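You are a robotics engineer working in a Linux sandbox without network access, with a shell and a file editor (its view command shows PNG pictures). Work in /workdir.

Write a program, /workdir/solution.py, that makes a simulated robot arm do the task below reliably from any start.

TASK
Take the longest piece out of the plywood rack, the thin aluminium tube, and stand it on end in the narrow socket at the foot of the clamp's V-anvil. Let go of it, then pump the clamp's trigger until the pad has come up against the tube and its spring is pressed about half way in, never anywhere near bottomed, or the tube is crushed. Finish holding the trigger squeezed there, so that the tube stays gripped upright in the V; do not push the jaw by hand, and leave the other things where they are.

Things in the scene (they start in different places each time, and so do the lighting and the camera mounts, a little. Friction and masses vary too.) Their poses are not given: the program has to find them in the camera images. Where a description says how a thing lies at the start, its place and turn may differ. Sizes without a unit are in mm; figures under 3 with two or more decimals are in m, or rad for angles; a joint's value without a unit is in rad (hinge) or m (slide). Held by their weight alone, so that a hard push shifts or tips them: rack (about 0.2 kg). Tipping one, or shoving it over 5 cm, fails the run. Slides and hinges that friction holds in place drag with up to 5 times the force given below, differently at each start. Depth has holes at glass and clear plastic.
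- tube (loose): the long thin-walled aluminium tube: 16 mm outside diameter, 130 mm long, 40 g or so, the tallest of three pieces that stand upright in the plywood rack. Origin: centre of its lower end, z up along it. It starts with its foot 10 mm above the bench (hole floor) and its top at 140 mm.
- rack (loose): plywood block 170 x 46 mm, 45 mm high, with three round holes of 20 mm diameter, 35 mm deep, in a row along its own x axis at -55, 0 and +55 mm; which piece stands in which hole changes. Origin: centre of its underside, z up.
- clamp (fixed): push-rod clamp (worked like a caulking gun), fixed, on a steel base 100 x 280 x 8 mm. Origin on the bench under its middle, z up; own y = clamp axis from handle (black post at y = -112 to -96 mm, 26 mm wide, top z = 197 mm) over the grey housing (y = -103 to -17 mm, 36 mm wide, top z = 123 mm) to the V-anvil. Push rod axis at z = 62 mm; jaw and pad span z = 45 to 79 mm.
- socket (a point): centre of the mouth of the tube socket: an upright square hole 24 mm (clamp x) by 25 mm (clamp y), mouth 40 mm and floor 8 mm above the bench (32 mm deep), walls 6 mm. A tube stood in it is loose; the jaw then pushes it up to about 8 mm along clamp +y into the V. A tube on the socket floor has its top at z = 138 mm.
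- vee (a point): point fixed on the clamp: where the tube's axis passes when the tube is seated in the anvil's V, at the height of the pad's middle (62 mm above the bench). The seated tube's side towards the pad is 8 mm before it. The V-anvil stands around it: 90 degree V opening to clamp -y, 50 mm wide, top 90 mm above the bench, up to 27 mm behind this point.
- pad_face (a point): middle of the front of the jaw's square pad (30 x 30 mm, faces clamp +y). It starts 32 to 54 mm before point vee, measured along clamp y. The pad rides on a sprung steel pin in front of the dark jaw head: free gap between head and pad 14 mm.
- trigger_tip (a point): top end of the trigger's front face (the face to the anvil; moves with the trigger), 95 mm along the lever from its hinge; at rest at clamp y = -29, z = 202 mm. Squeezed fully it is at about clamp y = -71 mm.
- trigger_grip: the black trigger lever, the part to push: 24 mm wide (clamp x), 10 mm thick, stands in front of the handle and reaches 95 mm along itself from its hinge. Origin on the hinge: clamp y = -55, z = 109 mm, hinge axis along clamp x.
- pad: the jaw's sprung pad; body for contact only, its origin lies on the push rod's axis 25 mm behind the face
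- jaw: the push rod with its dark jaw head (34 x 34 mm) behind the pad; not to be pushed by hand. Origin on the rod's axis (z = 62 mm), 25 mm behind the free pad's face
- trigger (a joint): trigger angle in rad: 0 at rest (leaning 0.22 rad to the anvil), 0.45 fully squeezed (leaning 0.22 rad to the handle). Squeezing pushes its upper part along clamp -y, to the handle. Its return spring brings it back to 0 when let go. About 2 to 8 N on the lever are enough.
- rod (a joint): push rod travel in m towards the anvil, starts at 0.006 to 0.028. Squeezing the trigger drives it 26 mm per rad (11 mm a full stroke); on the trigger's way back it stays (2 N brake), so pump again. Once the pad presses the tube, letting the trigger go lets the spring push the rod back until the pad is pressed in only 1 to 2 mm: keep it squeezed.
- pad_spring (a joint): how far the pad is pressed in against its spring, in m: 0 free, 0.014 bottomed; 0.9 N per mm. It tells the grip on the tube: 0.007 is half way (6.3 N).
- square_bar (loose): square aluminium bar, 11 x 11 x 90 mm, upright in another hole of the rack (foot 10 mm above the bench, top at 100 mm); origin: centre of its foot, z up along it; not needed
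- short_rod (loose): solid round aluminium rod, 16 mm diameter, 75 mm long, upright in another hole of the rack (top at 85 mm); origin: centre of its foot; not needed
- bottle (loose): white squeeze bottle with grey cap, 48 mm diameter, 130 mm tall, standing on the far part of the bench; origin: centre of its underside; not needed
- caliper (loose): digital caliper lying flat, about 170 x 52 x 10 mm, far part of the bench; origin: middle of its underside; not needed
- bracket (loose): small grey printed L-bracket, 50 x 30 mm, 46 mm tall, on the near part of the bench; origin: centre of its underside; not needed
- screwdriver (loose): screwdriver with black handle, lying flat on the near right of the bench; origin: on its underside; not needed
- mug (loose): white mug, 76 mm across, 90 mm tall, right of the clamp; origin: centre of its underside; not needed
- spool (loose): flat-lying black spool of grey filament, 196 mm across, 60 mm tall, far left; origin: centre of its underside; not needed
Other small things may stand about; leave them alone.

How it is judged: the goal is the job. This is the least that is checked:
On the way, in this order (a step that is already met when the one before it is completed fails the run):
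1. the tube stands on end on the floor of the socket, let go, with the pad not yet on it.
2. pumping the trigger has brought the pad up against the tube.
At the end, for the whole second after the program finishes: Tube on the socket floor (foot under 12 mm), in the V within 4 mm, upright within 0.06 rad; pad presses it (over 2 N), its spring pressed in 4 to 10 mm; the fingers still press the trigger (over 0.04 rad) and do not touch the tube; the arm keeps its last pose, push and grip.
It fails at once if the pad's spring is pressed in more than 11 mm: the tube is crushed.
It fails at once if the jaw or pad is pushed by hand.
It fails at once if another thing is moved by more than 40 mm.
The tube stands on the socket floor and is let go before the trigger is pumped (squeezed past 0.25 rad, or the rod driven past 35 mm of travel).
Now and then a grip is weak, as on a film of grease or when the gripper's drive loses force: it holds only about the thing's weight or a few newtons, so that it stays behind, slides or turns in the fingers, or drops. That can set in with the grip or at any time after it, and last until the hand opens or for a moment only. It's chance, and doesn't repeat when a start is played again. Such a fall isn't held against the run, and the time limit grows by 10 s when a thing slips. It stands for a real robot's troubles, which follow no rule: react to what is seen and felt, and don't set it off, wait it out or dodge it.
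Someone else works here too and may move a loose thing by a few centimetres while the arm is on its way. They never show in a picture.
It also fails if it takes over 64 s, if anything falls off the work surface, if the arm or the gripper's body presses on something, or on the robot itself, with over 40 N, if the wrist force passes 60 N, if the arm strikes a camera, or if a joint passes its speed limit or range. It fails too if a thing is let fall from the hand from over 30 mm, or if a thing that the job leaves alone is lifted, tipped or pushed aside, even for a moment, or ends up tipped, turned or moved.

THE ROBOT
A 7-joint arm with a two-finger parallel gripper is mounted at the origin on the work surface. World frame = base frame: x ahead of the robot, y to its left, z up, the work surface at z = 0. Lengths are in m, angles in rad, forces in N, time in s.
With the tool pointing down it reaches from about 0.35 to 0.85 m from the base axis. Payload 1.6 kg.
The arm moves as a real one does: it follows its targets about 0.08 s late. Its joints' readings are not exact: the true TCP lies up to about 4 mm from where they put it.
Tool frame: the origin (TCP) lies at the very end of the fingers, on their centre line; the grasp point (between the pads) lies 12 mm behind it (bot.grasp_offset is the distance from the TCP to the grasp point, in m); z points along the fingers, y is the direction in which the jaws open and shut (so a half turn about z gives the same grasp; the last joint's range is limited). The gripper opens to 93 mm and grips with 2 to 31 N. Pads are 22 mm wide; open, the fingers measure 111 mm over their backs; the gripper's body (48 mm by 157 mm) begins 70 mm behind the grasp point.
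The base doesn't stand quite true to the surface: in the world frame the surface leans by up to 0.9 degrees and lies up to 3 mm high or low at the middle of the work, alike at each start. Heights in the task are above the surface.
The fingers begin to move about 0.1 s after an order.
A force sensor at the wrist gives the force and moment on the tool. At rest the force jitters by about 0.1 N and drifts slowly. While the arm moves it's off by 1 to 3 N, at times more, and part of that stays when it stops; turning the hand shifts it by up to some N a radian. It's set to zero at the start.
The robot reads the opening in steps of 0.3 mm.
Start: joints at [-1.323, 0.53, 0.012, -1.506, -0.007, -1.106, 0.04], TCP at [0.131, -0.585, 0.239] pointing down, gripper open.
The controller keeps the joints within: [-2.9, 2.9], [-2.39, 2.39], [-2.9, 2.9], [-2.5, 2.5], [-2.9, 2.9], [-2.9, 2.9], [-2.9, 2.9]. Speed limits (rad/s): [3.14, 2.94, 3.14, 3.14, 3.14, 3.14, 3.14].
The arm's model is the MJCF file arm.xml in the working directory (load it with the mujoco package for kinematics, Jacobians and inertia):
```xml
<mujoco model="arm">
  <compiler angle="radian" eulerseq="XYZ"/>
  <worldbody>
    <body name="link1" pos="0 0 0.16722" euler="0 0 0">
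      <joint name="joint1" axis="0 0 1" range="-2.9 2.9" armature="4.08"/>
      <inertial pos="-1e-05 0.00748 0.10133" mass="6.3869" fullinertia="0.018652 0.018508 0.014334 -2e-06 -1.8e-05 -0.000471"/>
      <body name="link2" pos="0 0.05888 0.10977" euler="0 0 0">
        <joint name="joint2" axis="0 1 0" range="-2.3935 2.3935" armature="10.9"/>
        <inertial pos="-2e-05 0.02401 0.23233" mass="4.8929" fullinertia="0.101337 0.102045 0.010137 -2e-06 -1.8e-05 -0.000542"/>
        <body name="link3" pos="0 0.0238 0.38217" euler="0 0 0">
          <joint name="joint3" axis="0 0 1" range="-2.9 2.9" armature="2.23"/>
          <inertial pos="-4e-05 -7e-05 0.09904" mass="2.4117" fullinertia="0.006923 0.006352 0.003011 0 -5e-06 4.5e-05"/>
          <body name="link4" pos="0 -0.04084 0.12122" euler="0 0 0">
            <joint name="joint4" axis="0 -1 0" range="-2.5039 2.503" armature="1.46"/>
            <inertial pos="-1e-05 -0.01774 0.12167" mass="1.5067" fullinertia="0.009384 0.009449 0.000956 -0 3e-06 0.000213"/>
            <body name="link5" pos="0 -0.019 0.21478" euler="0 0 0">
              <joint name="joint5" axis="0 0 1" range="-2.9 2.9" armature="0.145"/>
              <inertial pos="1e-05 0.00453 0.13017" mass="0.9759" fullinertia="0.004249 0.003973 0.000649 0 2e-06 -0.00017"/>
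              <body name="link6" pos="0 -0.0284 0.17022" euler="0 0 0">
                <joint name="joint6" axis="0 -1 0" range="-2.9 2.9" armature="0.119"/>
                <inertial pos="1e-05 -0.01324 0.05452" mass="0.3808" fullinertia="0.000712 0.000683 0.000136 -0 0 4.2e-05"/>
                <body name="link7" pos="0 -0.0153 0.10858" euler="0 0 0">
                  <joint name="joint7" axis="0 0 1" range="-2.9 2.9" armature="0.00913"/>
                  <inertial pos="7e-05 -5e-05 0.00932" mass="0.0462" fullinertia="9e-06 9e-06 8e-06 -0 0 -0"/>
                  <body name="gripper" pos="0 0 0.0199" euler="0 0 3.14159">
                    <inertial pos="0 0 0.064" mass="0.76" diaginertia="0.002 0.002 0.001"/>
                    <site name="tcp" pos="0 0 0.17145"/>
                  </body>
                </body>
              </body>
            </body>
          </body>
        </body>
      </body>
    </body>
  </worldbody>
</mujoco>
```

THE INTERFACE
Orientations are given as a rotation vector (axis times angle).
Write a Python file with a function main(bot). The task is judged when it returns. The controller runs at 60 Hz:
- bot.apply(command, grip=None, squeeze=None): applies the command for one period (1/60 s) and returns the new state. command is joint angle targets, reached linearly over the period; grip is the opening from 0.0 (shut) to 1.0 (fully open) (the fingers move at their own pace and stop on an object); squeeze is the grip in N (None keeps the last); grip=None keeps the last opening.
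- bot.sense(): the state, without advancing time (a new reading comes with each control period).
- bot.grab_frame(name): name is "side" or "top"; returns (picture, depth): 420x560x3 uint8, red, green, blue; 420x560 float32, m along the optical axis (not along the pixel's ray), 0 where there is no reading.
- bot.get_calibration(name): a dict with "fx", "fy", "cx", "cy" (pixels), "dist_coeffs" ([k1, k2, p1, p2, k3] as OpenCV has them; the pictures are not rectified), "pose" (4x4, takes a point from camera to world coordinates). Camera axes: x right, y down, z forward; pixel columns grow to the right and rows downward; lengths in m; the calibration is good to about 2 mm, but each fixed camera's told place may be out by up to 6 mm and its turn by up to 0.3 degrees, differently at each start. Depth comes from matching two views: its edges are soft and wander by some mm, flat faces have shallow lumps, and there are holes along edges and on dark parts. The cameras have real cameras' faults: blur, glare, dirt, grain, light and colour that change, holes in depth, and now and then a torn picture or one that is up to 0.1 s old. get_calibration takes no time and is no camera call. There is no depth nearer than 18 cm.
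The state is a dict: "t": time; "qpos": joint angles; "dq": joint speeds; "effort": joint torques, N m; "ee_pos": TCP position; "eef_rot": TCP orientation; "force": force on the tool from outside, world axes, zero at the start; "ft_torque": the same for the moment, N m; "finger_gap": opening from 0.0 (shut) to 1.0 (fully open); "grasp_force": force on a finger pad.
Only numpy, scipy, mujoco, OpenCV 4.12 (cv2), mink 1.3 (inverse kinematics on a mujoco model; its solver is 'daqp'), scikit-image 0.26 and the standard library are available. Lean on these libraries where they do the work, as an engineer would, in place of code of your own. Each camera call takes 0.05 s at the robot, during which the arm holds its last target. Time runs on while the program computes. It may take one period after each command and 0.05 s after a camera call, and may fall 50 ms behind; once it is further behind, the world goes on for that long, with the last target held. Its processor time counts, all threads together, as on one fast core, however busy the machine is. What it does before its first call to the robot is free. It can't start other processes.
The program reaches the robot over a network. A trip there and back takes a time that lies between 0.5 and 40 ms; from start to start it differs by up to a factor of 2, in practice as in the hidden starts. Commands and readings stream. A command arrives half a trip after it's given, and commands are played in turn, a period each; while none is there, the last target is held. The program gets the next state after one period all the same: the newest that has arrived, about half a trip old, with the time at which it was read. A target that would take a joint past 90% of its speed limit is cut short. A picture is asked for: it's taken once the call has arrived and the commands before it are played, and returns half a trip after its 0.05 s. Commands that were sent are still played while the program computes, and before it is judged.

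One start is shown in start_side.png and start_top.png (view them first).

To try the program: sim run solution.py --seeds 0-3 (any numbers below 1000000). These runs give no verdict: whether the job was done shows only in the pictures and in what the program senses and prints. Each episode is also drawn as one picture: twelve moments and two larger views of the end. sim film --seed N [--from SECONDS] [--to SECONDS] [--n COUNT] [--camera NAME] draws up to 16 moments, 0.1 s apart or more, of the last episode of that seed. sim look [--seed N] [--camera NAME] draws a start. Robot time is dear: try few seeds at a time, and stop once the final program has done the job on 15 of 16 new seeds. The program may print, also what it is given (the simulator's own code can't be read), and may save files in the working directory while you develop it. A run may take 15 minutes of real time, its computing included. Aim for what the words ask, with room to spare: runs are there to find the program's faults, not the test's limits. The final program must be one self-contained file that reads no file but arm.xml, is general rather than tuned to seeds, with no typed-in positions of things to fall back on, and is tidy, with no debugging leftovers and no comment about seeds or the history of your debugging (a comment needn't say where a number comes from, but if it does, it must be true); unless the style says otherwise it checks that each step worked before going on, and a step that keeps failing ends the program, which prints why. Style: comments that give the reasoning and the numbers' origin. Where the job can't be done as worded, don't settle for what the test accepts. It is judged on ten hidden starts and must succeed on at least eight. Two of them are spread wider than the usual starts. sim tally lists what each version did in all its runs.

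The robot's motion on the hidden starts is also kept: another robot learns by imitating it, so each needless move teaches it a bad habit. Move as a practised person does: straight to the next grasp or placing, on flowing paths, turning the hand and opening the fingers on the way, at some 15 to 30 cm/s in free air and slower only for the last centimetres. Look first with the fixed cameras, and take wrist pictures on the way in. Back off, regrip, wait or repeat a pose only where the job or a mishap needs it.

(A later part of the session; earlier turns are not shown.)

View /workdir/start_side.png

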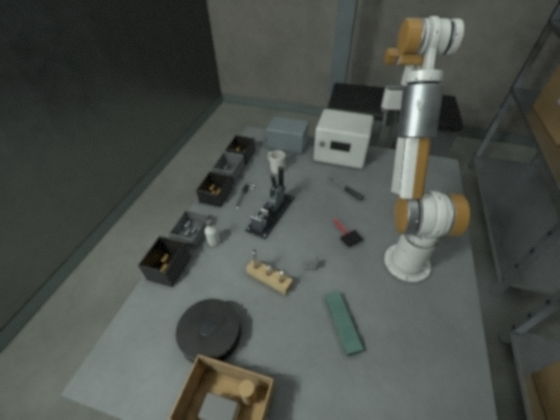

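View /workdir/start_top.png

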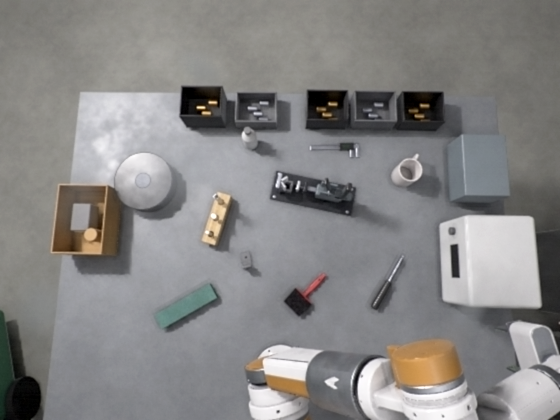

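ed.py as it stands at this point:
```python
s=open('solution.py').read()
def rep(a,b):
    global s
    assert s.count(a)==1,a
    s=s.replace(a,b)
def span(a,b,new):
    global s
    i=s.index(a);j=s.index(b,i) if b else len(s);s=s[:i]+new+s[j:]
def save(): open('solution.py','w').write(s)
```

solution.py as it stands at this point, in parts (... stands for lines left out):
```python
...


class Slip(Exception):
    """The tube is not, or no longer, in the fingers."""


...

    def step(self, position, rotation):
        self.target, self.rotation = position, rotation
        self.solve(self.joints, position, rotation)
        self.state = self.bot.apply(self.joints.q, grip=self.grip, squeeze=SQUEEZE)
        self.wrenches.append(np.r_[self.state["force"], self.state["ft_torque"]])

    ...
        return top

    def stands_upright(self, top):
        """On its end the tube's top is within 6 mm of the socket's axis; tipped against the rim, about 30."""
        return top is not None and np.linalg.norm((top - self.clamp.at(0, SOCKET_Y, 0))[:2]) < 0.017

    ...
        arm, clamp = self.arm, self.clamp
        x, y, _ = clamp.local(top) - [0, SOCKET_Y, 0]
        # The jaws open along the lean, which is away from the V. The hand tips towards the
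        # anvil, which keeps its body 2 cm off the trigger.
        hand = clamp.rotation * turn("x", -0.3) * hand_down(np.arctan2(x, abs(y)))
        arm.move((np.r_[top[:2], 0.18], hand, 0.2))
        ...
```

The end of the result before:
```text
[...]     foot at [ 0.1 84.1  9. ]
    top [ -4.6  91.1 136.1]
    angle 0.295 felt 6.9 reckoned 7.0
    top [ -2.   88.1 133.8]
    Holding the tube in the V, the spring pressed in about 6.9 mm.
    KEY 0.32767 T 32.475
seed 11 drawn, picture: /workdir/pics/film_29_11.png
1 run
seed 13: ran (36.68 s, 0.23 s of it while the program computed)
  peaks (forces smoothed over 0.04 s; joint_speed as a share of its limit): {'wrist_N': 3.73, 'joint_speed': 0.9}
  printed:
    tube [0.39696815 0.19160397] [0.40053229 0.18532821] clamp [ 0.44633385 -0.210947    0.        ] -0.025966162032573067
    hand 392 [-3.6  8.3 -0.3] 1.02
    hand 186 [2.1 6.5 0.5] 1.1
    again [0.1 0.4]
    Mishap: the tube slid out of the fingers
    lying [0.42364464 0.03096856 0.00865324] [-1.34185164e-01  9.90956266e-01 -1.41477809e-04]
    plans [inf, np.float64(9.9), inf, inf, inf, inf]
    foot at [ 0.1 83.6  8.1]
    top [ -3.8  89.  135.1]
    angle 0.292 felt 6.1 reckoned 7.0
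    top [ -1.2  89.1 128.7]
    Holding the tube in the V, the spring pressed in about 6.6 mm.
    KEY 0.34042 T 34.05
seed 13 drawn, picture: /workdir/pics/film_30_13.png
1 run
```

```bash
cd /workdir; cat > edit.py <<'E'
from ed import *
span("        self.solve(self.joints, position, rotation)\n","    def hold",'''        before = self.joints.q
        self.solve(self.joints, position, rotation)
        # A step that would take a joint past 2 rad/s, two thirds of its limit, gets more periods.
        periods = int(abs(self.joints.q - before).max() / (2.0 * DT)) + 1
        for command in np.linspace(before, self.joints.q, periods + 1)[1:]:
            self.state = self.bot.apply(command, grip=self.grip, squeeze=SQUEEZE)
            self.wrenches.append(np.r_[self.state["force"], self.state["ft_torque"]])

''')
rep("keeps its body 2 cm off","keeps its body over 2 cm off")
rep("tipped against the rim, about 30.","tipped against the rim, over 20.")
rep('"""The tube is not, or no longer, in the fingers."""','"""The tube is not where it should be; it has to be found and taken again."""')
save()
E
python edit.py; cp solution.py dbg.py; sed -i '/#DBG/d' solution.py; python -m pyflakes solution.py 2>/dev/null; awk 'length>120' solution.py; cat solution.py
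```

```bash
cd /workdir; sed -n 300,660p solution.py
```

```text
"""Stand the aluminium tube in the clamp's socket, then pump the clamp shut on it.

All places are in the bench frame: the top camera's view of the world, levelled so that the
bench is z = 0. Cameras and joints may disagree by over 10 mm while the socket leaves 4 mm a
side, so the arm is tied to this frame by finding its hand in the pictures before the grasp.
The spring's compression is reckoned from the pad's seen place plus the strokes made, and
checked against the extra force that the trigger takes.
"""
from collections import deque

import cv2
import mink
import mujoco
import numpy as np
from scipy import ndimage
from scipy.optimize import least_squares
from scipy.spatial.transform import Rotation, Slerp

cv2.setNumThreads(1)  # all threads' time counts, so more of them gain nothing
MODEL = mujoco.MjModel.from_xml_path("arm.xml")

DT = 1 / 60
UP = np.array([0.0, 0.0, 1.0])

# From the task description (m, rad, N).
OPENING = 0.093
FINGER_BACK = 0.009  # a finger's thickness: (111 - 93) / 2 mm
PAD_MIDDLE = 0.012  # the finger pads' middle, behind the TCP
TUBE_LENGTH, TUBE_RADIUS = 0.130, 0.008
RACK_TOP, RACK_FLOOR = 0.045, 0.010
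SOCKET_MOUTH, SOCKET_FLOOR, ANVIL_TOP, PAD_TOP = 0.040, 0.008, 0.090, 0.077
HINGE_Y, HINGE_Z = -0.055, 0.109
LEVER = 0.095
TIP_LEAN = 0.273  # of the line from hinge to trigger tip at rest: 26 mm ahead over 93 mm up
ROD_PER_RAD = 0.026
SPRING_RATE, SPRING_GOAL = 900.0, 0.007
FLANGE = 0.17145  # behind the TCP (arm.xml); the sensor's moments are taken about it

# Clamp y of the base's middle and of the vee. The description leaves them out; they were
# measured against the handle and the trigger in rectified top pictures.
BASE_Y = -0.008
VEE_Y = 0.087
SOCKET_Y = VEE_Y - 0.0035  # the tube has 9 mm of play, from 8 mm before the vee

FAST = 0.28  # m/s in free air
SQUEEZE = 22.0  # N: over 50 times the tube's weight
GRIP_DEPTH = 0.035  # fingertips below the tube's top: 5 mm over the square bar, 13 over the anvil
CARRY_HEIGHT = 0.128  # of the tube's foot: clears the anvil even if it slides the whole grip depth
TURN_HEIGHT = 0.29  # of the TCP while a lying tube is turned up: its foot swings over the trigger
HAND_LEAN = 0.22  # at the trigger; as far as the squeezed lever leans, so only its tip is touched


class Failure(Exception):
    """A step cannot be done; the message says why."""


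class Slip(Exception):
    """The tube is not where it should be; it has to be found and taken again."""


def turn(axis, angle):
    return Rotation.from_euler(axis, angle)


def hand_down(yaw):
    """Fingers down, jaws opening along the y axis of a frame that is turned by `yaw`."""
    return turn("z", yaw) * turn("x", np.pi)


def unit(vector):
    return vector / np.linalg.norm(vector)


# ---------------------------------------------------------------- cameras

class Camera:
    """A fixed camera; `axes` and `place` are its pose, in the bench frame once levelled."""

    def __init__(self, bot, name):
        cal = bot.get_calibration(name)
        self.bot, self.name = bot, name
        self.matrix = np.array([[cal["fx"], 0, cal["cx"]], [0, cal["fy"], cal["cy"]], [0, 0, 1]])
        self.distortion = np.array(cal["dist_coeffs"], float)
        pose = np.array(cal["pose"], float)
        self.axes, self.place = pose[:3, :3], pose[:3, 3]
        pixels = np.dstack(np.meshgrid(np.arange(560.0), np.arange(420.0)))
        rays = cv2.undistortPoints(pixels.reshape(-1, 1, 2), self.matrix, self.distortion)
        self.rays = np.dstack([rays.reshape(420, 560, 2), np.ones((420, 560))]).astype(np.float32)

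    def look(self):
        """Grey picture and depth (NaN in holes). The median of three drops a torn frame."""
        pictures, depths = zip(*[self.bot.grab_frame(self.name) for _ in range(3)])

        def median(a, b, c):
            return np.maximum(np.minimum(a, b), np.minimum(np.maximum(a, b), c))

        grey = median(*[cv2.cvtColor(p, cv2.COLOR_RGB2GRAY) for p in pictures])
        depth = median(*depths)
        return grey.astype(np.float32), np.where(depth > 0, depth, np.nan)

    def points(self, depth):
        return cv2.transform(self.rays * depth[..., None], np.c_[self.axes, self.place])

    def cloud(self):
        return self.points(self.look()[1])

    def sample(self, picture, points):
        """The picture's values where a 2-D array of space points appears in it."""
        local = (points.reshape(-1, 3) - self.place) @ self.axes
        pixels = cv2.projectPoints(local, np.zeros(3), np.zeros(3), self.matrix, self.distortion)[0]
        pixels = pixels.reshape(*points.shape[:2], 2).astype(np.float32)
        return cv2.remap(picture, pixels, None, cv2.INTER_CUBIC)


def in_reach(cloud):
    """The ring that the arm reaches ahead of its base, with 5 cm to spare."""
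    radius = np.hypot(cloud[..., 0], cloud[..., 1])
    return (cloud[..., 0] > 0.2) & (radius > 0.3) & (radius < 0.9)


def between(values, low, high):
    return (values > low) & (values < high)


def blobs(mask, cloud, least):
    """The points of each connected patch of the mask with at least `least` pixels."""
    count, labels, stats, _ = cv2.connectedComponentsWithStats(mask.astype(np.uint8))
    for i in range(1, count):
        x, y, w, h, area = stats[i]
        if area >= least:
            yield cloud[y:y + h, x:x + w][labels[y:y + h, x:x + w] == i]


def main_axis(points):
    """Centre and direction of greatest spread."""
    centre = points.mean(0)
    return centre, np.linalg.svd(points - centre, full_matrices=False)[2][0]


def fit_bench(cloud):
    """Coefficients of z = a x + b y + c, with things on the bench trimmed off in rounds."""
    cloud = cloud[::3, ::3]
    points = cloud[in_reach(cloud) & (abs(cloud[..., 2]) < 0.03)]
    terms = np.c_[points[:, :2], np.ones(len(points))]
    keep = np.ones(len(points), bool)
    for band in (0.010, 0.005, 0.004, 0.004):
        plane = np.linalg.lstsq(terms[keep], points[keep, 2], rcond=None)[0]
        keep = abs(terms @ plane - points[:, 2]) < band
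    return plane


def levelling(plane):
    """The small rotation that makes this plane horizontal."""
    return Rotation.from_rotvec([-plane[1], plane[0], 0.0])


def find_standing_tube(camera, cloud, ground=RACK_TOP):
    """(x, y) of a slim upright of the tube's height amid a flat at height `ground`, or None.

    Only the tube passes 110 mm: the next piece ends at 100. The flat tells it from the bottle.
    """
    height = cloud[..., 2]
    tall = (in_reach(cloud) & between(height, 0.108, 0.158)).astype(np.uint8)
    tall = ndimage.binary_opening(tall, np.ones((2, 2)))  # drops the fringes of depth edges
    low = cloud[between(height, ground - 0.025, 0.108)]
    for blob in blobs(tall, cloud, 6):
        top = np.percentile(blob[:, 2], 90)
        place = blob[blob[:, 2] > top - 0.012].mean(0)
        spread = np.percentile(np.linalg.norm(blob[:, :2] - place[:2], axis=1), 80)
        if not 0.122 < top < 0.150 or spread > 0.014:
            continue
        ring = low[between(np.linalg.norm(low[:, :2] - place[:2], axis=1), 0.013, 0.040), 2]
        flat = abs(ring - ground) < 0.007
        if flat.sum() > 25 and flat.mean() > 0.4 and np.mean(ring > 0.06) < 0.2:
            # Only the near wall is seen, which pulls the mean towards the camera.
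            return (place + 0.005 * unit(place - camera.place))[:2]
    return None


def find_lying_tube(cloud, first_cloud):
    """Middle and axis of a tube-sized ridge that was not there at first, or None."""
    # A lying tube is only 5 pixels wide, so holes count as no change and the noise is smoothed.
    rise = np.nan_to_num(cloud[..., 2] - first_cloud[..., 2]).clip(-0.005, 2 * TUBE_RADIUS)
    new = (cv2.GaussianBlur(rise, (0, 0), 0.8) > 0.0055) & between(cloud[..., 2], 0.003, 0.14)
    found = []
    for blob in blobs(new & in_reach(cloud), cloud, 100):
        centre, axis = main_axis(blob.astype(float))
        first, last = np.percentile((blob - centre) @ axis, [1, 99])
        width = np.std(blob @ unit(np.cross(axis, UP)))
        misfit = abs(last - first - TUBE_LENGTH)
        if misfit < 0.025 and 0.003 < width < 0.007:  # a 16 mm strip has a deviation of 4.6 mm
            # The blurred ridge lies on average about half a radius over the axis.
            found.append((misfit, centre + (first + last) / 2 * axis - TUBE_RADIUS / 2 * UP, axis))
    return min(found, key=lambda f: f[0])[1:] if found else None


def find_hand(cloud, tcp, rotation):
    """How far the gripper's body is seen from where the joints put it, and on how many pixels.

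    The body is a 48 x 157 mm prism with round ends that reaches back to the flange. The
    wrist, which stands on the middle of its top, is left out.
    """
    near = (abs(cloud[..., 0] - tcp[0]) < 0.25) & (abs(cloud[..., 1] - tcp[1]) < 0.25)
    near &= cloud[..., 2] > tcp[2] + 0.02
    local = np.full(cloud.shape, np.nan, np.float32)
    local[near] = (cloud[near] - tcp) @ rotation.as_matrix()
    across, along, back = abs(local[..., 0]), abs(local[..., 1]), -local[..., 2]
    body = ndimage.binary_erosion((across < 0.045) & (along < 0.1) & between(back, 0.07, 0.2))
    points = local[body & between(back, 0.1, 0.185) & ((along > 0.04) | (back < 0.155))]
    if len(points) < 120:
        return np.zeros(3), 0

    def distance_mm(shift_mm):
        """Signed distance to the prism, its edge rounded by 3 mm as depth blurs it."""
        p = points * 1000.0 - shift_mm
        wall = np.hypot(p[:, 0], np.maximum(abs(p[:, 1]) - 54.5, 0)) - 21
        lid = -p[:, 2] - (1000 * FLANGE - 3)
        outside = np.hypot(np.maximum(wall, 0), np.maximum(lid, 0))
        return outside + np.minimum(np.maximum(wall, lid), 0) - 3

    fit = least_squares(distance_mm, np.zeros(3), loss="soft_l1", ftol=1e-4)
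    if np.linalg.norm(fit.x) > 22 or np.median(abs(fit.fun)) > 2.5:
        return np.zeros(3), 0
    return rotation.apply(fit.x / 1000), len(points)


class Clamp:
    """The clamp's pose on the bench and the place of its pad, from the top camera."""

    def __init__(self, camera, grey, cloud):
        self.camera = camera
        self.origin, self.yaw = self.rough_pose(cloud)
        for reach in (0.012, 0.006, 0.004):
            self.fit_base(grey, reach)
        self.pad_y = self.find_pad(grey, self.find_jaw(cloud))

    @property
    def rotation(self):
        return turn("z", self.yaw)

    def at(self, x, y, z):
        """Clamp coordinates to bench coordinates."""
        local = np.stack(np.broadcast_arrays(x, y, z), axis=-1)
        return local @ self.rotation.as_matrix().T + self.origin

    def local(self, points):
        return (points - self.origin) @ self.rotation.as_matrix()

    @staticmethod
    def rough_pose(cloud):
        """From depth: a long narrow ridge with tall posts at one end and the anvil past the other."""
        height = cloud[..., 2]
        anvil_level = cloud[between(height, 0.078, 0.098)][:, :2]
        for blob in blobs(in_reach(cloud) & between(height, 0.055, 0.215), cloud, 200):
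            posts, low = blob[blob[:, 2] > 0.16, :2], blob[blob[:, 2] < 0.13, :2]
            if len(posts) < 10 or len(low) < 150:
                continue
            centre, axis = main_axis(low)
            axis = axis * np.sign((centre - posts.mean(0)) @ axis)
            side = np.array([axis[1], -axis[0]])
            if np.std(low @ side) > 0.018 or not 0.022 < np.std(low @ axis) < 0.07:
                continue
            ahead = anvil_level - centre
            anvil = anvil_level[between(ahead @ axis, 0.09, 0.2) & (abs(ahead @ side) < 0.04)]
            if len(anvil) < 25:
                continue
            anvil = anvil[anvil @ axis > np.percentile(anvil @ axis, 95) - 0.03].mean(0)
            axis = unit(anvil - centre)
            # The anvil's top has its centroid about 16 mm behind the vee.
            return np.r_[anvil - (VEE_Y + 0.016) * axis, 0.0], float(np.arctan2(-axis[0], axis[1]))
        raise Failure("the clamp is not to be seen")

    def fit_base(self, grey, reach):
        """Refine the pose in the picture, whose edges do not wander as those in depth do.

        Used are the stretches of the dark base's outline that nothing overhangs, sought within
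        about `reach`, and the two bright bolts on the camera's side (measured: 40 and 125 mm
        from the base's middle). Unknowns: x, y, yaw and how much blur swells the outline.
        """
        edges = [(x, y, np.sign(x), 0) for x in (-0.05, 0.05) for y in np.linspace(0, 0.07, 8)]
        near = np.sign(self.local(self.camera.place)[0])
        edges += [(0.05 * near, y, near, 0) for y in np.linspace(-0.115, 0.1, 16)]
        edges += [(x, BASE_Y + 0.14, 0, 1) for x in np.linspace(-0.028, 0.028, 8)]
        x, y, nx, ny = np.array(edges).T[..., None]
        steps = np.arange(-reach - 0.004, reach + 0.004, 0.00025)
        profiles = self.camera.sample(grey, self.at(x + nx * steps, y + ny * steps, 0.006))
        slopes = ndimage.gaussian_filter1d(profiles, 6, axis=1, order=1)
        rows = [[nx, ny, x * ny - y * nx, 1] for x, y, nx, ny in edges]
        shifts = list(steps[slopes.argmax(1)])

        dx, dy = np.meshgrid(*[np.arange(-0.007, 0.007, 0.0004)] * 2)
        for x, y in ((0.04 * near, BASE_Y - 0.125), (0.04 * near, BASE_Y + 0.125)):
            patch = self.camera.sample(grey, self.at(x + dx, y + dy, 0.011))
            peak = ndimage.gaussian_filter(patch, 3).argmax()
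            rows += [[1, 0, -y, 0], [0, 1, x, 0]] * 5
            shifts += [dx.flat[peak], dy.flat[peak]] * 5

        rows, shifts_mm = np.array(rows), 1000 * np.array(shifts)
        fit = least_squares(lambda p: rows @ p - shifts_mm, np.zeros(4), lambda p: rows.copy(),
                            loss="soft_l1", f_scale=0.5, ftol=1e-4, x_scale=[1, 1, 10, 1])
        self.origin = self.at(fit.x[0] / 1000, fit.x[1] / 1000, 0.0)
        self.yaw += fit.x[2] / 1000

    def find_jaw(self, cloud):
        """Clamp y of the free pad's face to about 2 mm, from depth.

        Beside the rod only the head and the pad reach its height; in depth they show as
        ridges about 27 and 4 mm behind the face.
        """
        points = self.local(cloud[between(cloud[..., 2], 0.060, 0.088)])
        points = points[between(abs(points[:, 0]), 0.008, 0.020) & between(points[:, 1], 0, VEE_Y - 0.01)]
        faces = np.arange(VEE_Y - 0.060, VEE_Y - 0.020, 0.0002)
        behind = faces[:, None] - points[:, 1]
        head = np.exp(-0.5 * ((behind - 0.027) / 0.005) ** 2)
        pad = np.exp(-0.5 * ((behind - 0.004) / 0.004) ** 2)
        return faces[(head + 0.6 * pad).sum(1).argmax()]

    def find_pad(self, grey, expected):
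        """Clamp y of the pad's face: 3 mm ahead of the middle of its bright top.

        Without a peak within 6 mm of the expected place, that place stands.
        """
        faces = expected + np.arange(-0.009, 0.009, 0.0002)
        strip = self.at(np.linspace(-0.01, 0.01, 9)[:, None], faces - 0.003, PAD_TOP)
        seen = faces[ndimage.gaussian_filter1d(self.camera.sample(grey, strip).mean(0), 8).argmax()]
< truncated lines 326-685 >
...[grasp[:2], TURN_HEIGHT], hand),
                 (grasp + 0.04 * UP, hand, FAST), (grasp + 0.008 * UP, hand, 0.08))
        # The leaning fingers' corners end 1 mm over the bench, so they feel their way there.
        zero = arm.wrench(4)
        if not arm.move((grasp, hand, 0.012), blend=0.1, until=lambda: arm.wrench()[2] - zero[2] > 3):
            arm.move((arm.tcp + 0.001 * UP, hand, 0.05), blend=0.05)
        self.foot = (self.upright * hand.inv()).apply(middle - TUBE_LENGTH / 2 * top_end - grasp)
        self.close_on_tube()

    def carry(self):
        """Lift the tube and bring it upright over the gap between the pad and the V."""
        arm = self.arm
        over = self.clamp.at(0, VEE_Y - 0.010, CARRY_HEIGHT) - self.foot
        start, hand = arm.target, arm.rotation
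        was_lying = (self.upright * hand.inv()).magnitude() > 0.1
        high = np.r_[start[:2], TURN_HEIGHT if was_lying else over[2]]
        legs = [(start + 0.035 * UP, hand, 0.12), (high, hand, FAST)]
        if was_lying:
            legs += turning_legs(high, hand, np.r_[over[:2], TURN_HEIGHT], self.upright)
        legs.append((over, self.upright, FAST))

        def gives_way_at_lift_off():
            self.check_held()
            return arm.target[2] - start[2] < 0.025 and self.grip_is_weak()  # the hole is 35 mm deep

        if not arm.move(*legs, until=gives_way_at_lift_off):
            print("Mishap: the grip lost its force; setting the tube down to grip it again")
            arm.move((start + 0.001 * UP, hand, 0.08), blend=0.2)
            arm.set_gap(0.03)
            arm.hold(0.3)
            self.close_on_tube()
            arm.move(*legs, until=self.check_held)
        arm.hold(0.05)
        if not was_lying and self.see_grip():  # a leaning hand hides too much of the tube
            arm.move((self.clamp.at(0, VEE_Y - 0.010, CARRY_HEIGHT - 0.015) - self.foot, self.upright, 0.1))

    def see_grip(self):
        """Update the grip if the side camera shows that the tube has slid or turned; True if so.

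        The jaws keep the tube in their middle plane. Its pixels are cast onto that plane, which
        leaves the noise of depth out of the measure.
        """
        arm, eye = self.arm, self.side.place
        cloud = self.side.cloud()
        tcp, jaws = arm.target, arm.rotation.apply([0, 1, 0])
        below = between(cloud[..., 2], ANVIL_TOP + 0.008, tcp[2] - 0.012)
        below[below] = ((np.linalg.norm((cloud[below] - tcp)[:, :2], axis=1) < 0.06)
                        & (abs((cloud[below] - tcp) @ jaws) < 0.025))
        points = max(blobs(below, cloud, 30), key=len, default=None)
        if points is None:
            return False
        rays = points - eye
        outline = eye + rays * ((tcp - eye) @ jaws / (rays @ jaws))[:, None] - tcp
        across, down = outline @ np.cross(jaws, UP), -outline[:, 2]
        length = np.percentile(down, 98) - 0.003  # the round foot's outline reaches past its centre
        shaft = between(down, 0.025, length - 0.016)
        if shaft.sum() < 15:
            return False
        # The tilt shows twice: as the shaft's slope, and as its offset from the pads it turns in.
        slope = np.polyfit(down[shaft], across[shaft], 1)[0]
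        tilt = np.arctan((slope + across[shaft].mean() / (down[shaft].mean() + PAD_MIDDLE)) / 2)
        slid = length / np.cos(tilt) + self.foot[2]
        # A firmly held tube reads within about 5 mm and 0.05 rad, so small readings are ignored.
        has_slid, has_turned = slid > 0.009, abs(tilt) > 0.09
        if has_slid:
            print(f"Mishap: the tube slid {slid * 1000:.0f} mm in the fingers")
            self.foot = self.foot - slid * UP
        if has_turned:
            print(f"Mishap: the tube turned {tilt:.2f} rad in the fingers")
            self.upright = Rotation.from_rotvec(tilt * jaws) * self.upright
            self.foot = self.foot + PAD_MIDDLE * np.sin(tilt) * np.cross(jaws, UP)
        return has_slid or has_turned

    def side_force(self, zero):
        """Level force on the tube's foot, from the moment, which is far less noisy than the force."""
        change = self.arm.wrench() - zero
        lever = self.upright.apply(FLANGE * UP) + self.foot
        moment = change[3:] - np.cross(lever, change[2] * UP)
        return np.cross(moment, UP) / lever[2]

    def lower(self, zero, drift):
        """Go down until the foot meets something, giving way sideways; returns the foot's height.

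        Between the anvil's top and the socket's mouth the tube moves `drift` into the V, which
        centres it if it is off. In a weak grip it slides before the floor is felt, so the way
        also ends 4 mm past the floor.
        """
        arm = self.arm
        ahead = self.clamp.rotation.apply([0, 1, 0])
        speed = 0.0
        while (height := arm.target[2] + self.foot[2]) > SOCKET_FLOOR - 0.004:
            # Contact is felt about 0.1 s late, so the speed falls towards the mouth and the floor.
            allowed = np.interp(height, [0.011, 0.018, 0.046, 0.11], [0.008, 0.035, 0.04, 0.10])
            speed = min(speed + 0.5 * DT, allowed)
            shares = np.interp([height - speed * DT, height], [SOCKET_MOUTH + 0.012, ANVIL_TOP - 0.004], [1, 0])
            push = self.side_force(zero)
            give = np.clip(0.003 * (push - np.clip(push, -0.3, 0.3)), -0.012, 0.012)
            arm.step(arm.target + (give - speed * UP) * DT + drift * (shares[0] - shares[1]) * ahead, self.upright)
            self.check_held()
            if arm.wrench()[2] - zero[2] > 2 + 25 * speed:  # the sensor's error grows with speed
                break
        return arm.tcp[2] + self.foot[2]

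    def feel_for_vee(self):
        """Lean the tube into the V with 1.5 N, then ease it back to over the socket's middle."""
        arm = self.arm
        ahead = self.clamp.rotation.apply([0, 1, 0])
        zero = arm.wrench(6)
        for _ in range(round(2.0 / DT)):
            velocity = np.clip(0.004 * (1.5 * ahead + self.side_force(zero)), -0.01, 0.01)
            arm.step(arm.target + velocity * DT, self.upright)
        arm.move((arm.target - 0.003 * ahead, self.upright, 0.03), blend=0.2)

    def insert(self):
        arm = self.arm
        arm.hold(0.05)
        # The socket takes the tube's axis from 0 to 8 mm before the vee; it goes from 10 to 3 mm.
        # A weak grip would not feel the rim, so then it goes to 1.5 mm and the V guides it more.
        drift = 0.0085 if self.grip_is_weak() else 0.007
        for _ in range(4):
            height = self.lower(arm.wrench(3), drift)
            if height < (SOCKET_FLOOR + SOCKET_MOUTH) / 2:
                arm.set_gap(0.04)
                arm.step(np.r_[arm.target[:2], arm.tcp[2]], self.upright)  # takes the load off the floor
                arm.hold(0.2)
                return
            print(f"Mishap: the tube's foot caught {height * 1000:.0f} mm above the bench")
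            clear = np.r_[arm.target[:2], arm.tcp[2] + 0.008]
            arm.move((clear, self.upright, 0.08), blend=0.1)
            if height > PAD_TOP - 0.007:  # on the anvil or the pad: aim at the other side of the gap
                shift = -0.006 if height > (PAD_TOP + ANVIL_TOP) / 2 else 0.006
                arm.move((clear + self.clamp.rotation.apply([0, shift, 0]), self.upright, 0.05), blend=0.2)
            else:
                arm.hold(0.25)
                self.feel_for_vee()
                drift = 0.0
            arm.hold(0.2)
        raise Failure("the tube does not go into the socket")


class Pump:
    """Works the trigger with the back of the shut fingers.

    The hand leans towards the handle, which also takes the forearm out of the top camera's
    view of the jaw.
    """

    CLEAR = -0.05  # the trigger angle that stands for the finger being 5 mm off the resting lever
    LONGEST = 0.0104  # rod travel of a stroke to 0.40 rad, 5 mm of finger travel short of the stop
    LAST = 0.0092  # at most, for the closing stroke, so that 2 mm are left for trimming
    STIFFNESS = SPRING_RATE * ROD_PER_RAD / LEVER  # at the trigger's tip: 0.25 N per mm of spring

    def __init__(self, arm, clamp):
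        self.arm, self.clamp = arm, clamp
        self.hand = clamp.rotation * turn("x", HAND_LEAN) * hand_down(0)
        # From the trigger's tip to the TCP, with the tip 13 mm up the finger's back.
        self.offset = self.hand.apply([0, -FINGER_BACK, 0.013])
        # Finger travel that does not move the rod: 0.01 to 0.035 rad as measured, refined as it pumps.
        self.slack = 0.02
        self.angle = -0.10
        self.zero = None

    def tcp_for(self, angle):
        lean = TIP_LEAN - angle - self.slack
        return self.clamp.at(0, HINGE_Y + LEVER * np.sin(lean), HINGE_Z + LEVER * np.cos(lean)) + self.offset

    def reading(self):
        """The trigger's angle and the force across the lever at its tip.

        The force across the finger comes from the moment; the noisy force reading only gives
        the small share that comes along the finger.
        """
        change = self.arm.wrench(1) - self.zero
        lean = np.arcsin((self.clamp.local(self.arm.tcp - self.offset)[1] - HINGE_Y) / LEVER)
        along = change[:3] @ self.hand.apply(-UP)
        across = (change[3:] @ self.hand.apply([1, 0, 0]) + FINGER_BACK * along) / (FLANGE - 0.013)
        skew = lean + HAND_LEAN
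        return TIP_LEAN - lean - self.slack, across * np.cos(skew) - along * np.sin(skew)

    def swing(self, angle, speed, limit=15.0):
        """Follow the tip's arc, so that the finger does not rub; stop if the force passes `limit`.

        Returns the typical force on the way.
        """
        readings = []

        def too_hard():
            readings.append(self.reading())
            return np.mean(readings[-3:], axis=0)[1] > limit

        count = int(abs(angle - self.angle) / 0.1) + 1
        legs = [(self.tcp_for(a), self.hand, speed) for a in np.linspace(self.angle, angle, count + 1)[1:]]
        self.angle = angle
        if not self.arm.move(*legs, blend=0.2, until=too_hard):
            self.angle = readings[-1][0]
            self.arm.move((self.tcp_for(self.angle), self.hand, FAST), blend=0.04)
        return np.median([force for _, force in readings[len(readings) // 3:]])

    def resting_force(self, settle=0.12):
        self.arm.hold(settle)
        forces = []
        for _ in range(4):
            self.arm.hold(DT)
            forces.append(self.reading()[1])
        return np.mean(forces)

    def approach(self):
        """Go to 1 cm before the trigger, shutting the fingers once they are over the tube."""
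        arm = self.arm

        def shut_when_clear():
            if arm.tcp[2] > SOCKET_FLOOR + TUBE_LENGTH + 0.012:
                arm.set_gap(0)

        ready = self.tcp_for(self.angle)
        if arm.target[2] > ready[2]:  # from the survey: over the trigger, not through it
            via = ready + 0.08 * UP, self.hand, FAST
        else:
            via = np.r_[arm.target[:2], 0.168], arm.rotation, 0.2
        arm.move(via, (ready, self.hand, 0.2), until=shut_when_clear)

    def run(self):
        """Pump until the spring is half way in and stay there; returns its compression."""
        self.arm.hold(4 * DT)
        self.zero = self.arm.wrench(4)
        touch = VEE_Y - TUBE_RADIUS
        face = self.clamp.pad_y  # where the pad's face would be if nothing were in its way
        travel = touch + SPRING_GOAL - face
        count = 2 + max(int(np.ceil((travel - 2 * self.LAST) / self.LONGEST)), 0)
        limit, free_force = 15.0, None

        for made in range(1, count + 1):
            # The last two strokes are alike, so that friction and the return spring take the
            # same force in both and the difference is the pad's spring alone.
            left, travel = count - made + 1, touch + SPRING_GOAL - face
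            stroke = travel / left
            if left > 2:
                stroke = max(stroke, (travel - 2 * self.LAST) / (left - 2))
            angle = min(stroke, self.LONGEST) / ROD_PER_RAD
            if made > 1:
                self.swing(self.CLEAR, 0.14)
            moving_force = self.swing(angle, 0.065, limit)
            face += self.angle * ROD_PER_RAD
            if made == 1:
                if self.angle < angle or moving_force < 0.6:
                    raise Failure("the trigger is blocked, or the finger missed it")
                limit = moving_force + 0.0085 * self.STIFFNESS  # stops the spring short of 11 mm
            if left == 1 or self.angle < angle:
                break
            if made == 1 or face < VEE_Y - 0.021:  # further on, the pad blends with the socket's wall
                behind = face - self.clamp.find_pad(self.clamp.camera.look()[0], face)
                face -= behind
                self.slack += np.clip(behind / ROD_PER_RAD / made, -0.025, 0.025)
                free_force = self.resting_force(settle=0)
            elif left == 2:
                # Free strokes differ by up to 0.2 N; clearly more means the pad is on the tube already.
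                force = self.resting_force()
                free_force = force if force < free_force + 0.4 else free_force
        return self.trim(face - touch, free_force, limit)

    def trim(self, reckoned, free_force, limit):
        """Weigh the spring at the trigger and squeeze on if it is short of half way."""
        for _ in range(8):
            felt = (self.resting_force() - free_force) / self.STIFFNESS
            # Each is good to about 1 mm. If they disagree, the force is the direct evidence.
            pressed = (felt + reckoned) / 2 if abs(felt - reckoned) < 0.003 else felt
            if abs(pressed - SPRING_GOAL) < 0.001:
                return pressed
            angle = np.clip(self.angle + (SPRING_GOAL - pressed) / ROD_PER_RAD, 0.08, 0.43)
            if pressed > SPRING_GOAL:
                # Easing off reverses the friction, which spoils the weighing, and may leave the
                # rod where it is; so it is done once, and only when well past half way.
                if pressed < 0.009:
                    return pressed
                self.swing(angle, 0.03)
                raise Failure(f"the spring went in {pressed * 1000:.1f} mm; eased off by an unconfirmed amount")
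            if self.angle > 0.425:
                # The stroke is used up. The rod slips back by an unknown way when the trigger
                # is let go, so from here on only the force counts.
                self.swing(self.CLEAR, 0.14)
                angle, reckoned = 0.08, np.inf
            else:
                reckoned += (angle - self.angle) * ROD_PER_RAD
            self.swing(angle, 0.03, limit)
        raise Failure("the pad does not come to press on the tube")


def main(bot):
    try:
        Job(bot).run()
    except Failure as failure:
        print("Stopped:", failure)
```

```text
                            loss="soft_l1", f_scale=0.5, ftol=1e-4, x_scale=[1, 1, 10, 1])
        self.origin = self.at(fit.x[0] / 1000, fit.x[1] / 1000, 0.0)
        self.yaw += fit.x[2] / 1000

    def find_jaw(self, cloud):
        """Clamp y of the free pad's face to about 2 mm, from depth.

        Beside the rod only the head and the pad reach its height; in depth they show as
        ridges about 27 and 4 mm behind the face.
        """
        points = self.local(cloud[between(cloud[..., 2], 0.060, 0.088)])
        points = points[between(abs(points[:, 0]), 0.008, 0.020) & between(points[:, 1], 0, VEE_Y - 0.01)]
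        faces = np.arange(VEE_Y - 0.060, VEE_Y - 0.020, 0.0002)
        behind = faces[:, None] - points[:, 1]
        head = np.exp(-0.5 * ((behind - 0.027) / 0.005) ** 2)
        pad = np.exp(-0.5 * ((behind - 0.004) / 0.004) ** 2)
        return faces[(head + 0.6 * pad).sum(1).argmax()]

    def find_pad(self, grey, expected):
        """Clamp y of the pad's face: 3 mm ahead of the middle of its bright top.

        Without a peak within 6 mm of the expected place, that place stands.
        """
        faces = expected + np.arange(-0.009, 0.009, 0.0002)
        strip = self.at(np.linspace(-0.01, 0.01, 9)[:, None], faces - 0.003, PAD_TOP)
        seen = faces[ndimage.gaussian_filter1d(self.camera.sample(grey, strip).mean(0), 8).argmax()]
        return seen if abs(seen - expected) < 0.006 else expected

    def tube_top(self, cloud):
        """The top of a tube that rises out of the socket, leaning or not; None if there is none."""
        near = np.linalg.norm(cloud[..., :2] - self.at(0, SOCKET_Y, 0)[:2], axis=-1) < 0.065
        blob = max(blobs(near & between(cloud[..., 2], 0.102, 0.180), cloud, 10), key=len, default=None)
        if blob is None:
            return None
        top = np.percentile(blob[:, 2], 90)  # 138 mm on the floor, 170 on the rim
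        return blob[blob[:, 2] > top - 0.010].mean(0) if 0.115 < top < 0.152 else None


# -------------------------------------------------------------------- arm

def turning_legs(start, start_rotation, end, end_rotation):
    """Legs for a large turn of the hand: straighten up, turn about the vertical, lean again.

    That keeps the wrist off its singularity, and the turn never goes round the back of joint 7.
    """
    jaws = np.array([rotation.apply([0, -1, 0]) for rotation in (start_rotation, end_rotation)])
    first, last = np.arctan2(-jaws[:, 0], jaws[:, 1])
    legs = [(start + way * (end - start), hand_down(first + turned * (last - first)), 0.22)
            for way, turned in ((0.25, 0.1), (0.5, 0.5), (0.75, 0.9))]
    return legs + [(end, end_rotation, 0.22)]


class Arm:
    """Moves the TCP in the bench frame, where a world point p lies at level * p + shift."""

    def __init__(self, bot, level, shift):
        self.bot, self.level, self.shift = bot, level, shift
        self.state = bot.sense()
        self.joints = mink.Configuration(MODEL, np.array(self.state["qpos"]))
        self.tool = mink.FrameTask("tcp", "site", position_cost=1.0, orientation_cost=0.5)
        # The spare degree of freedom goes to keeping joint 3, and so the elbow, as it starts.
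        self.elbow = mink.PostureTask(MODEL, cost=np.array([0, 0, 0.01, 0, 0, 0, 0]))
        self.elbow.set_target(self.joints.q)
        self.target, self.rotation = self.tcp, self.tcp_rotation
        self.grip = None
        self.wrenches = deque([np.zeros(6)], maxlen=12)

    @property
    def tcp(self):
        return self.level.apply(self.state["ee_pos"]) + self.shift

    @property
    def tcp_rotation(self):
        return self.level * Rotation.from_rotvec(self.state["eef_rot"])

    @property
    def gap(self):
        return self.state["finger_gap"] * OPENING

    def wrench(self, count=2):
        """Force and moment, averaged over the last readings."""
        return np.mean(list(self.wrenches)[-count:], axis=0)

    def correct(self, error):
        """Take the hand to be `error` away from where it was thought to be; nothing moves."""
        self.shift = self.shift + error
        self.target = self.target + error

    def set_gap(self, gap):
        self.grip = gap / OPENING

    def solve(self, joints, position, rotation):
        back = self.level.inv()
        self.tool.set_target(mink.SE3(np.r_[(back * rotation).as_quat(scalar_first=True),
                                            back.apply(position - self.shift)]))
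        for _ in range(2):
            change = mink.solve_ik(joints, [self.tool, self.elbow], 1.0, "daqp", damping=1e-4)
            joints.integrate_inplace(change, 1.0)

    def joint_travel(self, *legs):
        """Dry run: joint motion along a path; infinite near a joint's limit or a singularity."""
        joints = mink.Configuration(MODEL, self.joints.q)
        total = 0.0
        for position, rotation in self.path(*legs)[::8]:
            before = joints.q
            self.solve(joints, position, rotation)
            too_fast = abs(joints.q - before).max() > 2.5 * 8 * DT  # the limits are about 3 rad/s
            at_limit = (abs(joints.q) > MODEL.jnt_range[:, 1] - 0.08).any()
            if too_fast or at_limit or np.linalg.norm(self.tool.compute_error(joints)) > 0.003:
                return np.inf
            total += np.linalg.norm(joints.q - before)
        return total

    def step(self, position, rotation):
        self.target, self.rotation = position, rotation
        before = self.joints.q
        self.solve(self.joints, position, rotation)
        # A step that would take a joint past 2 rad/s, two thirds of its limit, gets more periods.
        periods = int(abs(self.joints.q - before).max() / (2.0 * DT)) + 1
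        for command in np.linspace(before, self.joints.q, periods + 1)[1:]:
            self.state = self.bot.apply(command, grip=self.grip, squeeze=SQUEEZE)
            self.wrenches.append(np.r_[self.state["force"], self.state["ft_torque"]])

    def hold(self, seconds):
        for _ in range(round(seconds / DT)):
            self.step(self.target, self.rotation)

    def path(self, *legs, blend=0.4):
        """One pose a period along straight legs (position, rotation, speed), turning at up to 1 rad/s.

        Smoothing over `blend` seconds rounds the corners and eases the start and the stop.
        """
        positions, quats = [self.target], [self.rotation.as_quat()]
        for position, rotation, speed in legs:
            start = Rotation.from_quat(quats[-1])
            seconds = max(np.linalg.norm(position - positions[-1]) / speed,
                          (rotation * start.inv()).magnitude())
            shares = np.linspace(0, 1, int(seconds / DT) + 2)[1:]
            positions += list(positions[-1] + shares[:, None] * (position - positions[-1]))
            for quat in Slerp([0, 1], Rotation.concatenate([start, rotation]))(shares).as_quat():
                quats.append(quat * np.sign(quat @ quats[-1]))
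        half = round(blend / DT / 2)
        window = np.hanning(2 * half + 3)
        poses = np.pad(np.c_[positions, quats], ((half - 1, half), (0, 0)), "edge")
        poses = ndimage.convolve1d(poses, window / window.sum(), axis=0, mode="nearest")
        return [(pose[:3], Rotation.from_quat(pose[3:])) for pose in poses]

    def move(self, *legs, blend=0.4, until=None):
        """Follow the legs; False if `until()` cut the move short."""
        for position, rotation in self.path(*legs, blend=blend):
            self.step(position, rotation)
            if until and until():
                return False
        return True


# -------------------------------------------------------------------- job

class Job:
    def __init__(self, bot):
        """Look with both cameras, set up the bench frame, and find the clamp and the tube."""
        self.top, self.side = Camera(bot, "top"), Camera(bot, "side")
        grey, top_depth = self.top.look()
        side_depth = self.side.look()[1]

        # Each camera sees the bench's true lean plus its own mounting error. Each is levelled
        # on its own view; the arm gets the mean, in which the errors partly cancel.
        planes = [fit_bench(self.top.points(top_depth)), fit_bench(self.side.points(side_depth))]
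        bench = np.mean(planes, axis=0)
        for camera, plane in zip((self.top, self.side), planes):
            height = camera.place[2] - plane @ [*camera.place[:2], 1]
            camera.axes = levelling(plane).as_matrix() @ camera.axes
            camera.place = np.r_[levelling(bench).apply(camera.place)[:2], height]
        self.arm = Arm(bot, levelling(bench), -bench[2] * UP)

        self.first_cloud = self.top.points(top_depth)
        self.clamp = Clamp(self.top, grey, self.first_cloud)
        from_top = find_standing_tube(self.top, self.first_cloud)
        from_side = find_standing_tube(self.side, self.side.points(side_depth))
        if from_top is not None and from_side is not None:
            self.side.place[:2] += from_top - from_side  # now both cameras agree
        self.first_place = from_side if from_top is None else from_top

        # The grip on the tube: in which rotation of the hand it hangs upright over the
        # socket, and where its foot then is from the TCP.
        self.upright, self.foot = None, None
        self.taken_at = self.first_place

    def run(self):
        pump = Pump(self.arm, self.clamp)
        place = self.first_place
        for _ in range(4):
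            try:
                self.stand_tube_in_socket(place)
                pump.approach()
                top = self.tube_top()
                if top is not None and not self.stands_upright(top):
                    print("Mishap: the tube leans in the socket")
                    self.straighten(top)
                    pump.approach()
                    top = self.tube_top()
                if self.stands_upright(top):
                    break
                raise Slip("the tube is not standing in the socket")
            except Slip as slip:
                print("Mishap:", slip)
                # Lost right over its hole, the tube has most likely stayed in it.
                stayed = place is not None and np.linalg.norm(self.arm.tcp[:2] - self.taken_at) < 0.005
                place = self.taken_at if stayed else None
        else:
            raise Failure("the tube got away four times")
        pressed = pump.run()
        if not self.stands_upright(self.tube_top()):
            raise Failure("the tube is no longer to be seen in the V")
        print(f"Holding the tube in the V, the spring pressed in about {pressed * 1000:.1f} mm.")

    def tube_top(self):
        tops = (self.clamp.tube_top(camera.cloud()) for camera in (self.side, self.top))
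        top = next((top for top in tops if top is not None), None)
        return top

    def stands_upright(self, top):
        """On its end the tube's top is within 6 mm of the socket's axis; tipped against the rim, over 20."""
        return top is not None and np.linalg.norm((top - self.clamp.at(0, SOCKET_Y, 0))[:2]) < 0.017

    def straighten(self, top):
        """Take a leaning tube's top loosely between the fingers and walk it over the socket."""
        arm, clamp = self.arm, self.clamp
        x, y, _ = clamp.local(top) - [0, SOCKET_Y, 0]
        # The jaws open along the lean, which is away from the V. The hand tips towards the
        # anvil, which keeps its body over 2 cm off the trigger.
        hand = clamp.rotation * turn("x", -0.3) * hand_down(np.arctan2(x, abs(y)))
        arm.move((np.r_[top[:2], 0.18], hand, 0.2))
        arm.set_gap(0.04)
        arm.move((np.r_[top[:2], 0.115], hand, 0.08))
        arm.set_gap(0.028)
        arm.move((clamp.at(0, SOCKET_Y, 0.120), hand, 0.05))
        arm.set_gap(0.04)
        arm.hold(0.2)

    def stand_tube_in_socket(self, place):
        """Take the tube from `place` in the rack or, if that is None, from wherever it is found."""
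        if place is not None:
            self.pick_standing(place, RACK_TOP, RACK_FLOOR)
        else:
            cloud = self.survey()
            if self.clamp.tube_top(cloud) is not None:
                return
            self.pick_wherever(cloud)
        self.carry()
        self.insert()

    def pick_standing(self, place, ground, floor):
        """Grasp the tube that stands at `place` on height `floor`, amid a flat at `ground`."""
        arm = self.arm
        # With the jaws along the clamp's axis, neither the carry nor the V can swing the tube
        # in the fingers, and the hand need not turn again.
        hand = hand_down(self.clamp.yaw)
        # The last look is taken just short of the tube, where the hand is behind it as the
        # side camera sees it and hides nothing.
        hover = np.r_[place, 0.185] - self.clamp.rotation.apply([0, 0.045, 0])
        start, way = arm.target, hover - arm.target
        arm.set_gap(0.05)
        if np.linalg.norm(way[:2]) > 0.15:  # cross the 202 mm tall clamp with room to spare
            arm.move((np.r_[(start + 0.08 * way)[:2], 0.28], arm.rotation, FAST),
                     (np.r_[(start + 0.75 * way)[:2], 0.27], hand, FAST), (hover, hand, FAST))
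        else:
            arm.hold(0.25)  # the fingers open before they rise past the tube
            arm.move((np.r_[start[:2], max(start[2], 0.165)], hand, FAST), (hover, hand, FAST))
        arm.hold(0.05)
        clouds = {camera: camera.cloud() for camera in (self.side, self.top)}
        arm.hold(DT)

        errors, pixels = zip(*[find_hand(cloud, arm.tcp, arm.tcp_rotation) for cloud in clouds.values()])
        if any(pixels):
            arm.correct(np.average(errors, axis=0, weights=pixels))
        sightings = (find_standing_tube(camera, cloud, ground) for camera, cloud in clouds.items())
        now = next((seen for seen in sightings if seen is not None), None)
        if now is None:
            raise Slip("the tube is not to be seen where it stood")
        if np.linalg.norm(now - place) > 0.003:  # more than a look's scatter: it was moved
            place = now

        grasp = np.r_[place, floor + TUBE_LENGTH - GRIP_DEPTH]
        zero = arm.wrench()
        if not arm.move((grasp + 0.055 * UP, hand, 0.18), (grasp, hand, 0.12), blend=0.3,
                        until=lambda: arm.wrench()[2] - zero[2] > 7):
            arm.move((arm.tcp + 0.02 * UP, hand, FAST), blend=0.05)
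            raise Slip("the fingers met something on the way down")
        self.taken_at = place
        self.upright, self.foot = hand, (GRIP_DEPTH - TUBE_LENGTH) * UP
        self.close_on_tube()

    def close_on_tube(self):
        arm = self.arm
        arm.set_gap(0)
        for _ in range(45):
            arm.hold(DT)
            if arm.gap < 0.01 or arm.state["grasp_force"] > SQUEEZE / 2:
                break
        arm.hold(0.05)
        if abs(arm.gap - 2 * TUBE_RADIUS) > 0.004:
            raise Slip(f"the fingers closed to {arm.gap * 1000:.0f} mm, not on the tube")

    def check_held(self):
        if self.arm.gap < 0.010:
            raise Slip("the tube slid out of the fingers")

    def grip_is_weak(self):
        return self.arm.state["grasp_force"] < 0.7 * SQUEEZE

    def survey(self):
        """Swing the arm out of the top camera's view and look at the whole bench."""
        arm = self.arm
        arm.set_gap(0.04)
        arm.hold(0.25)
        aside = turn("z", -0.85).apply([0.45, 0, 0.30])  # back towards the arm's start
        arm.move((np.r_[arm.target[:2], 0.27], arm.rotation, FAST), (aside, hand_down(0), FAST))
        return self.top.cloud()

    def pick_wherever(self, cloud):
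        """Grasp the tube in the rack, lying, or on end on the bench."""
        last = None
        for _ in range(12):
            place = find_standing_tube(self.top, cloud)
            if place is not None:
                return self.pick_standing(place, RACK_TOP, RACK_FLOOR)
            lying = find_lying_tube(cloud, self.first_cloud)
            if lying and last and np.linalg.norm(lying[0] - last[0]) < 0.003:  # it has stopped rolling
                return self.pick_lying(*lying, cloud)
            place = None if lying else find_standing_tube(self.top, cloud, 0.0)
            if place is not None:
                return self.pick_standing(place, 0.0, 0.0)
            self.arm.hold(0.3)
            last, cloud = lying, self.top.cloud()
        raise Failure("the tube is nowhere to be seen")

    @staticmethod
    def lying_grasp(middle, top_end):
        """TCP and rotation for a grasp 28 mm from one end, the hand leaning 40 degrees to that end.

        With that end turned up, the hand leans 50 degrees the other way and clears the anvil.
        """
        jaws = unit(np.cross(top_end, UP))
        lean = max(0.7, np.arcsin(top_end[2]))
        fingers = -np.cos(lean) * np.cross(jaws, top_end) - np.sin(lean) * top_end
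        grasp = middle + (TUBE_LENGTH / 2 - 0.028) * top_end
        return grasp, Rotation.from_matrix(np.c_[np.cross(jaws, fingers), jaws, fingers])

    def plan_lying_grasp(self, middle, axis, cloud):
        """Of the grasps with room for the hand, the one that takes the least joint motion."""
        points = cloud[between(cloud[..., 2], 0.014, 0.22)]
        others = points[np.linalg.norm(np.cross(points - middle, axis), axis=1) > 0.016]
        arm, over = self.arm, self.clamp.at(0, VEE_Y, TURN_HEIGHT)
        plans = []
        for top_end in (axis, -axis):
            grasp, rotation = self.lying_grasp(middle, top_end)
            x, y, z = ((others - grasp) @ rotation.as_matrix()).T
            at_fingers = (abs(x) < 0.014) & (abs(y) < 0.029) & between(-z, -0.002, 0.08)
            at_body = (abs(x) < 0.028) & (abs(y) < 0.083) & between(-z, 0.075, 0.3)
            if top_end[2] < -0.15 or (at_fingers | at_body).sum() > 5:
```

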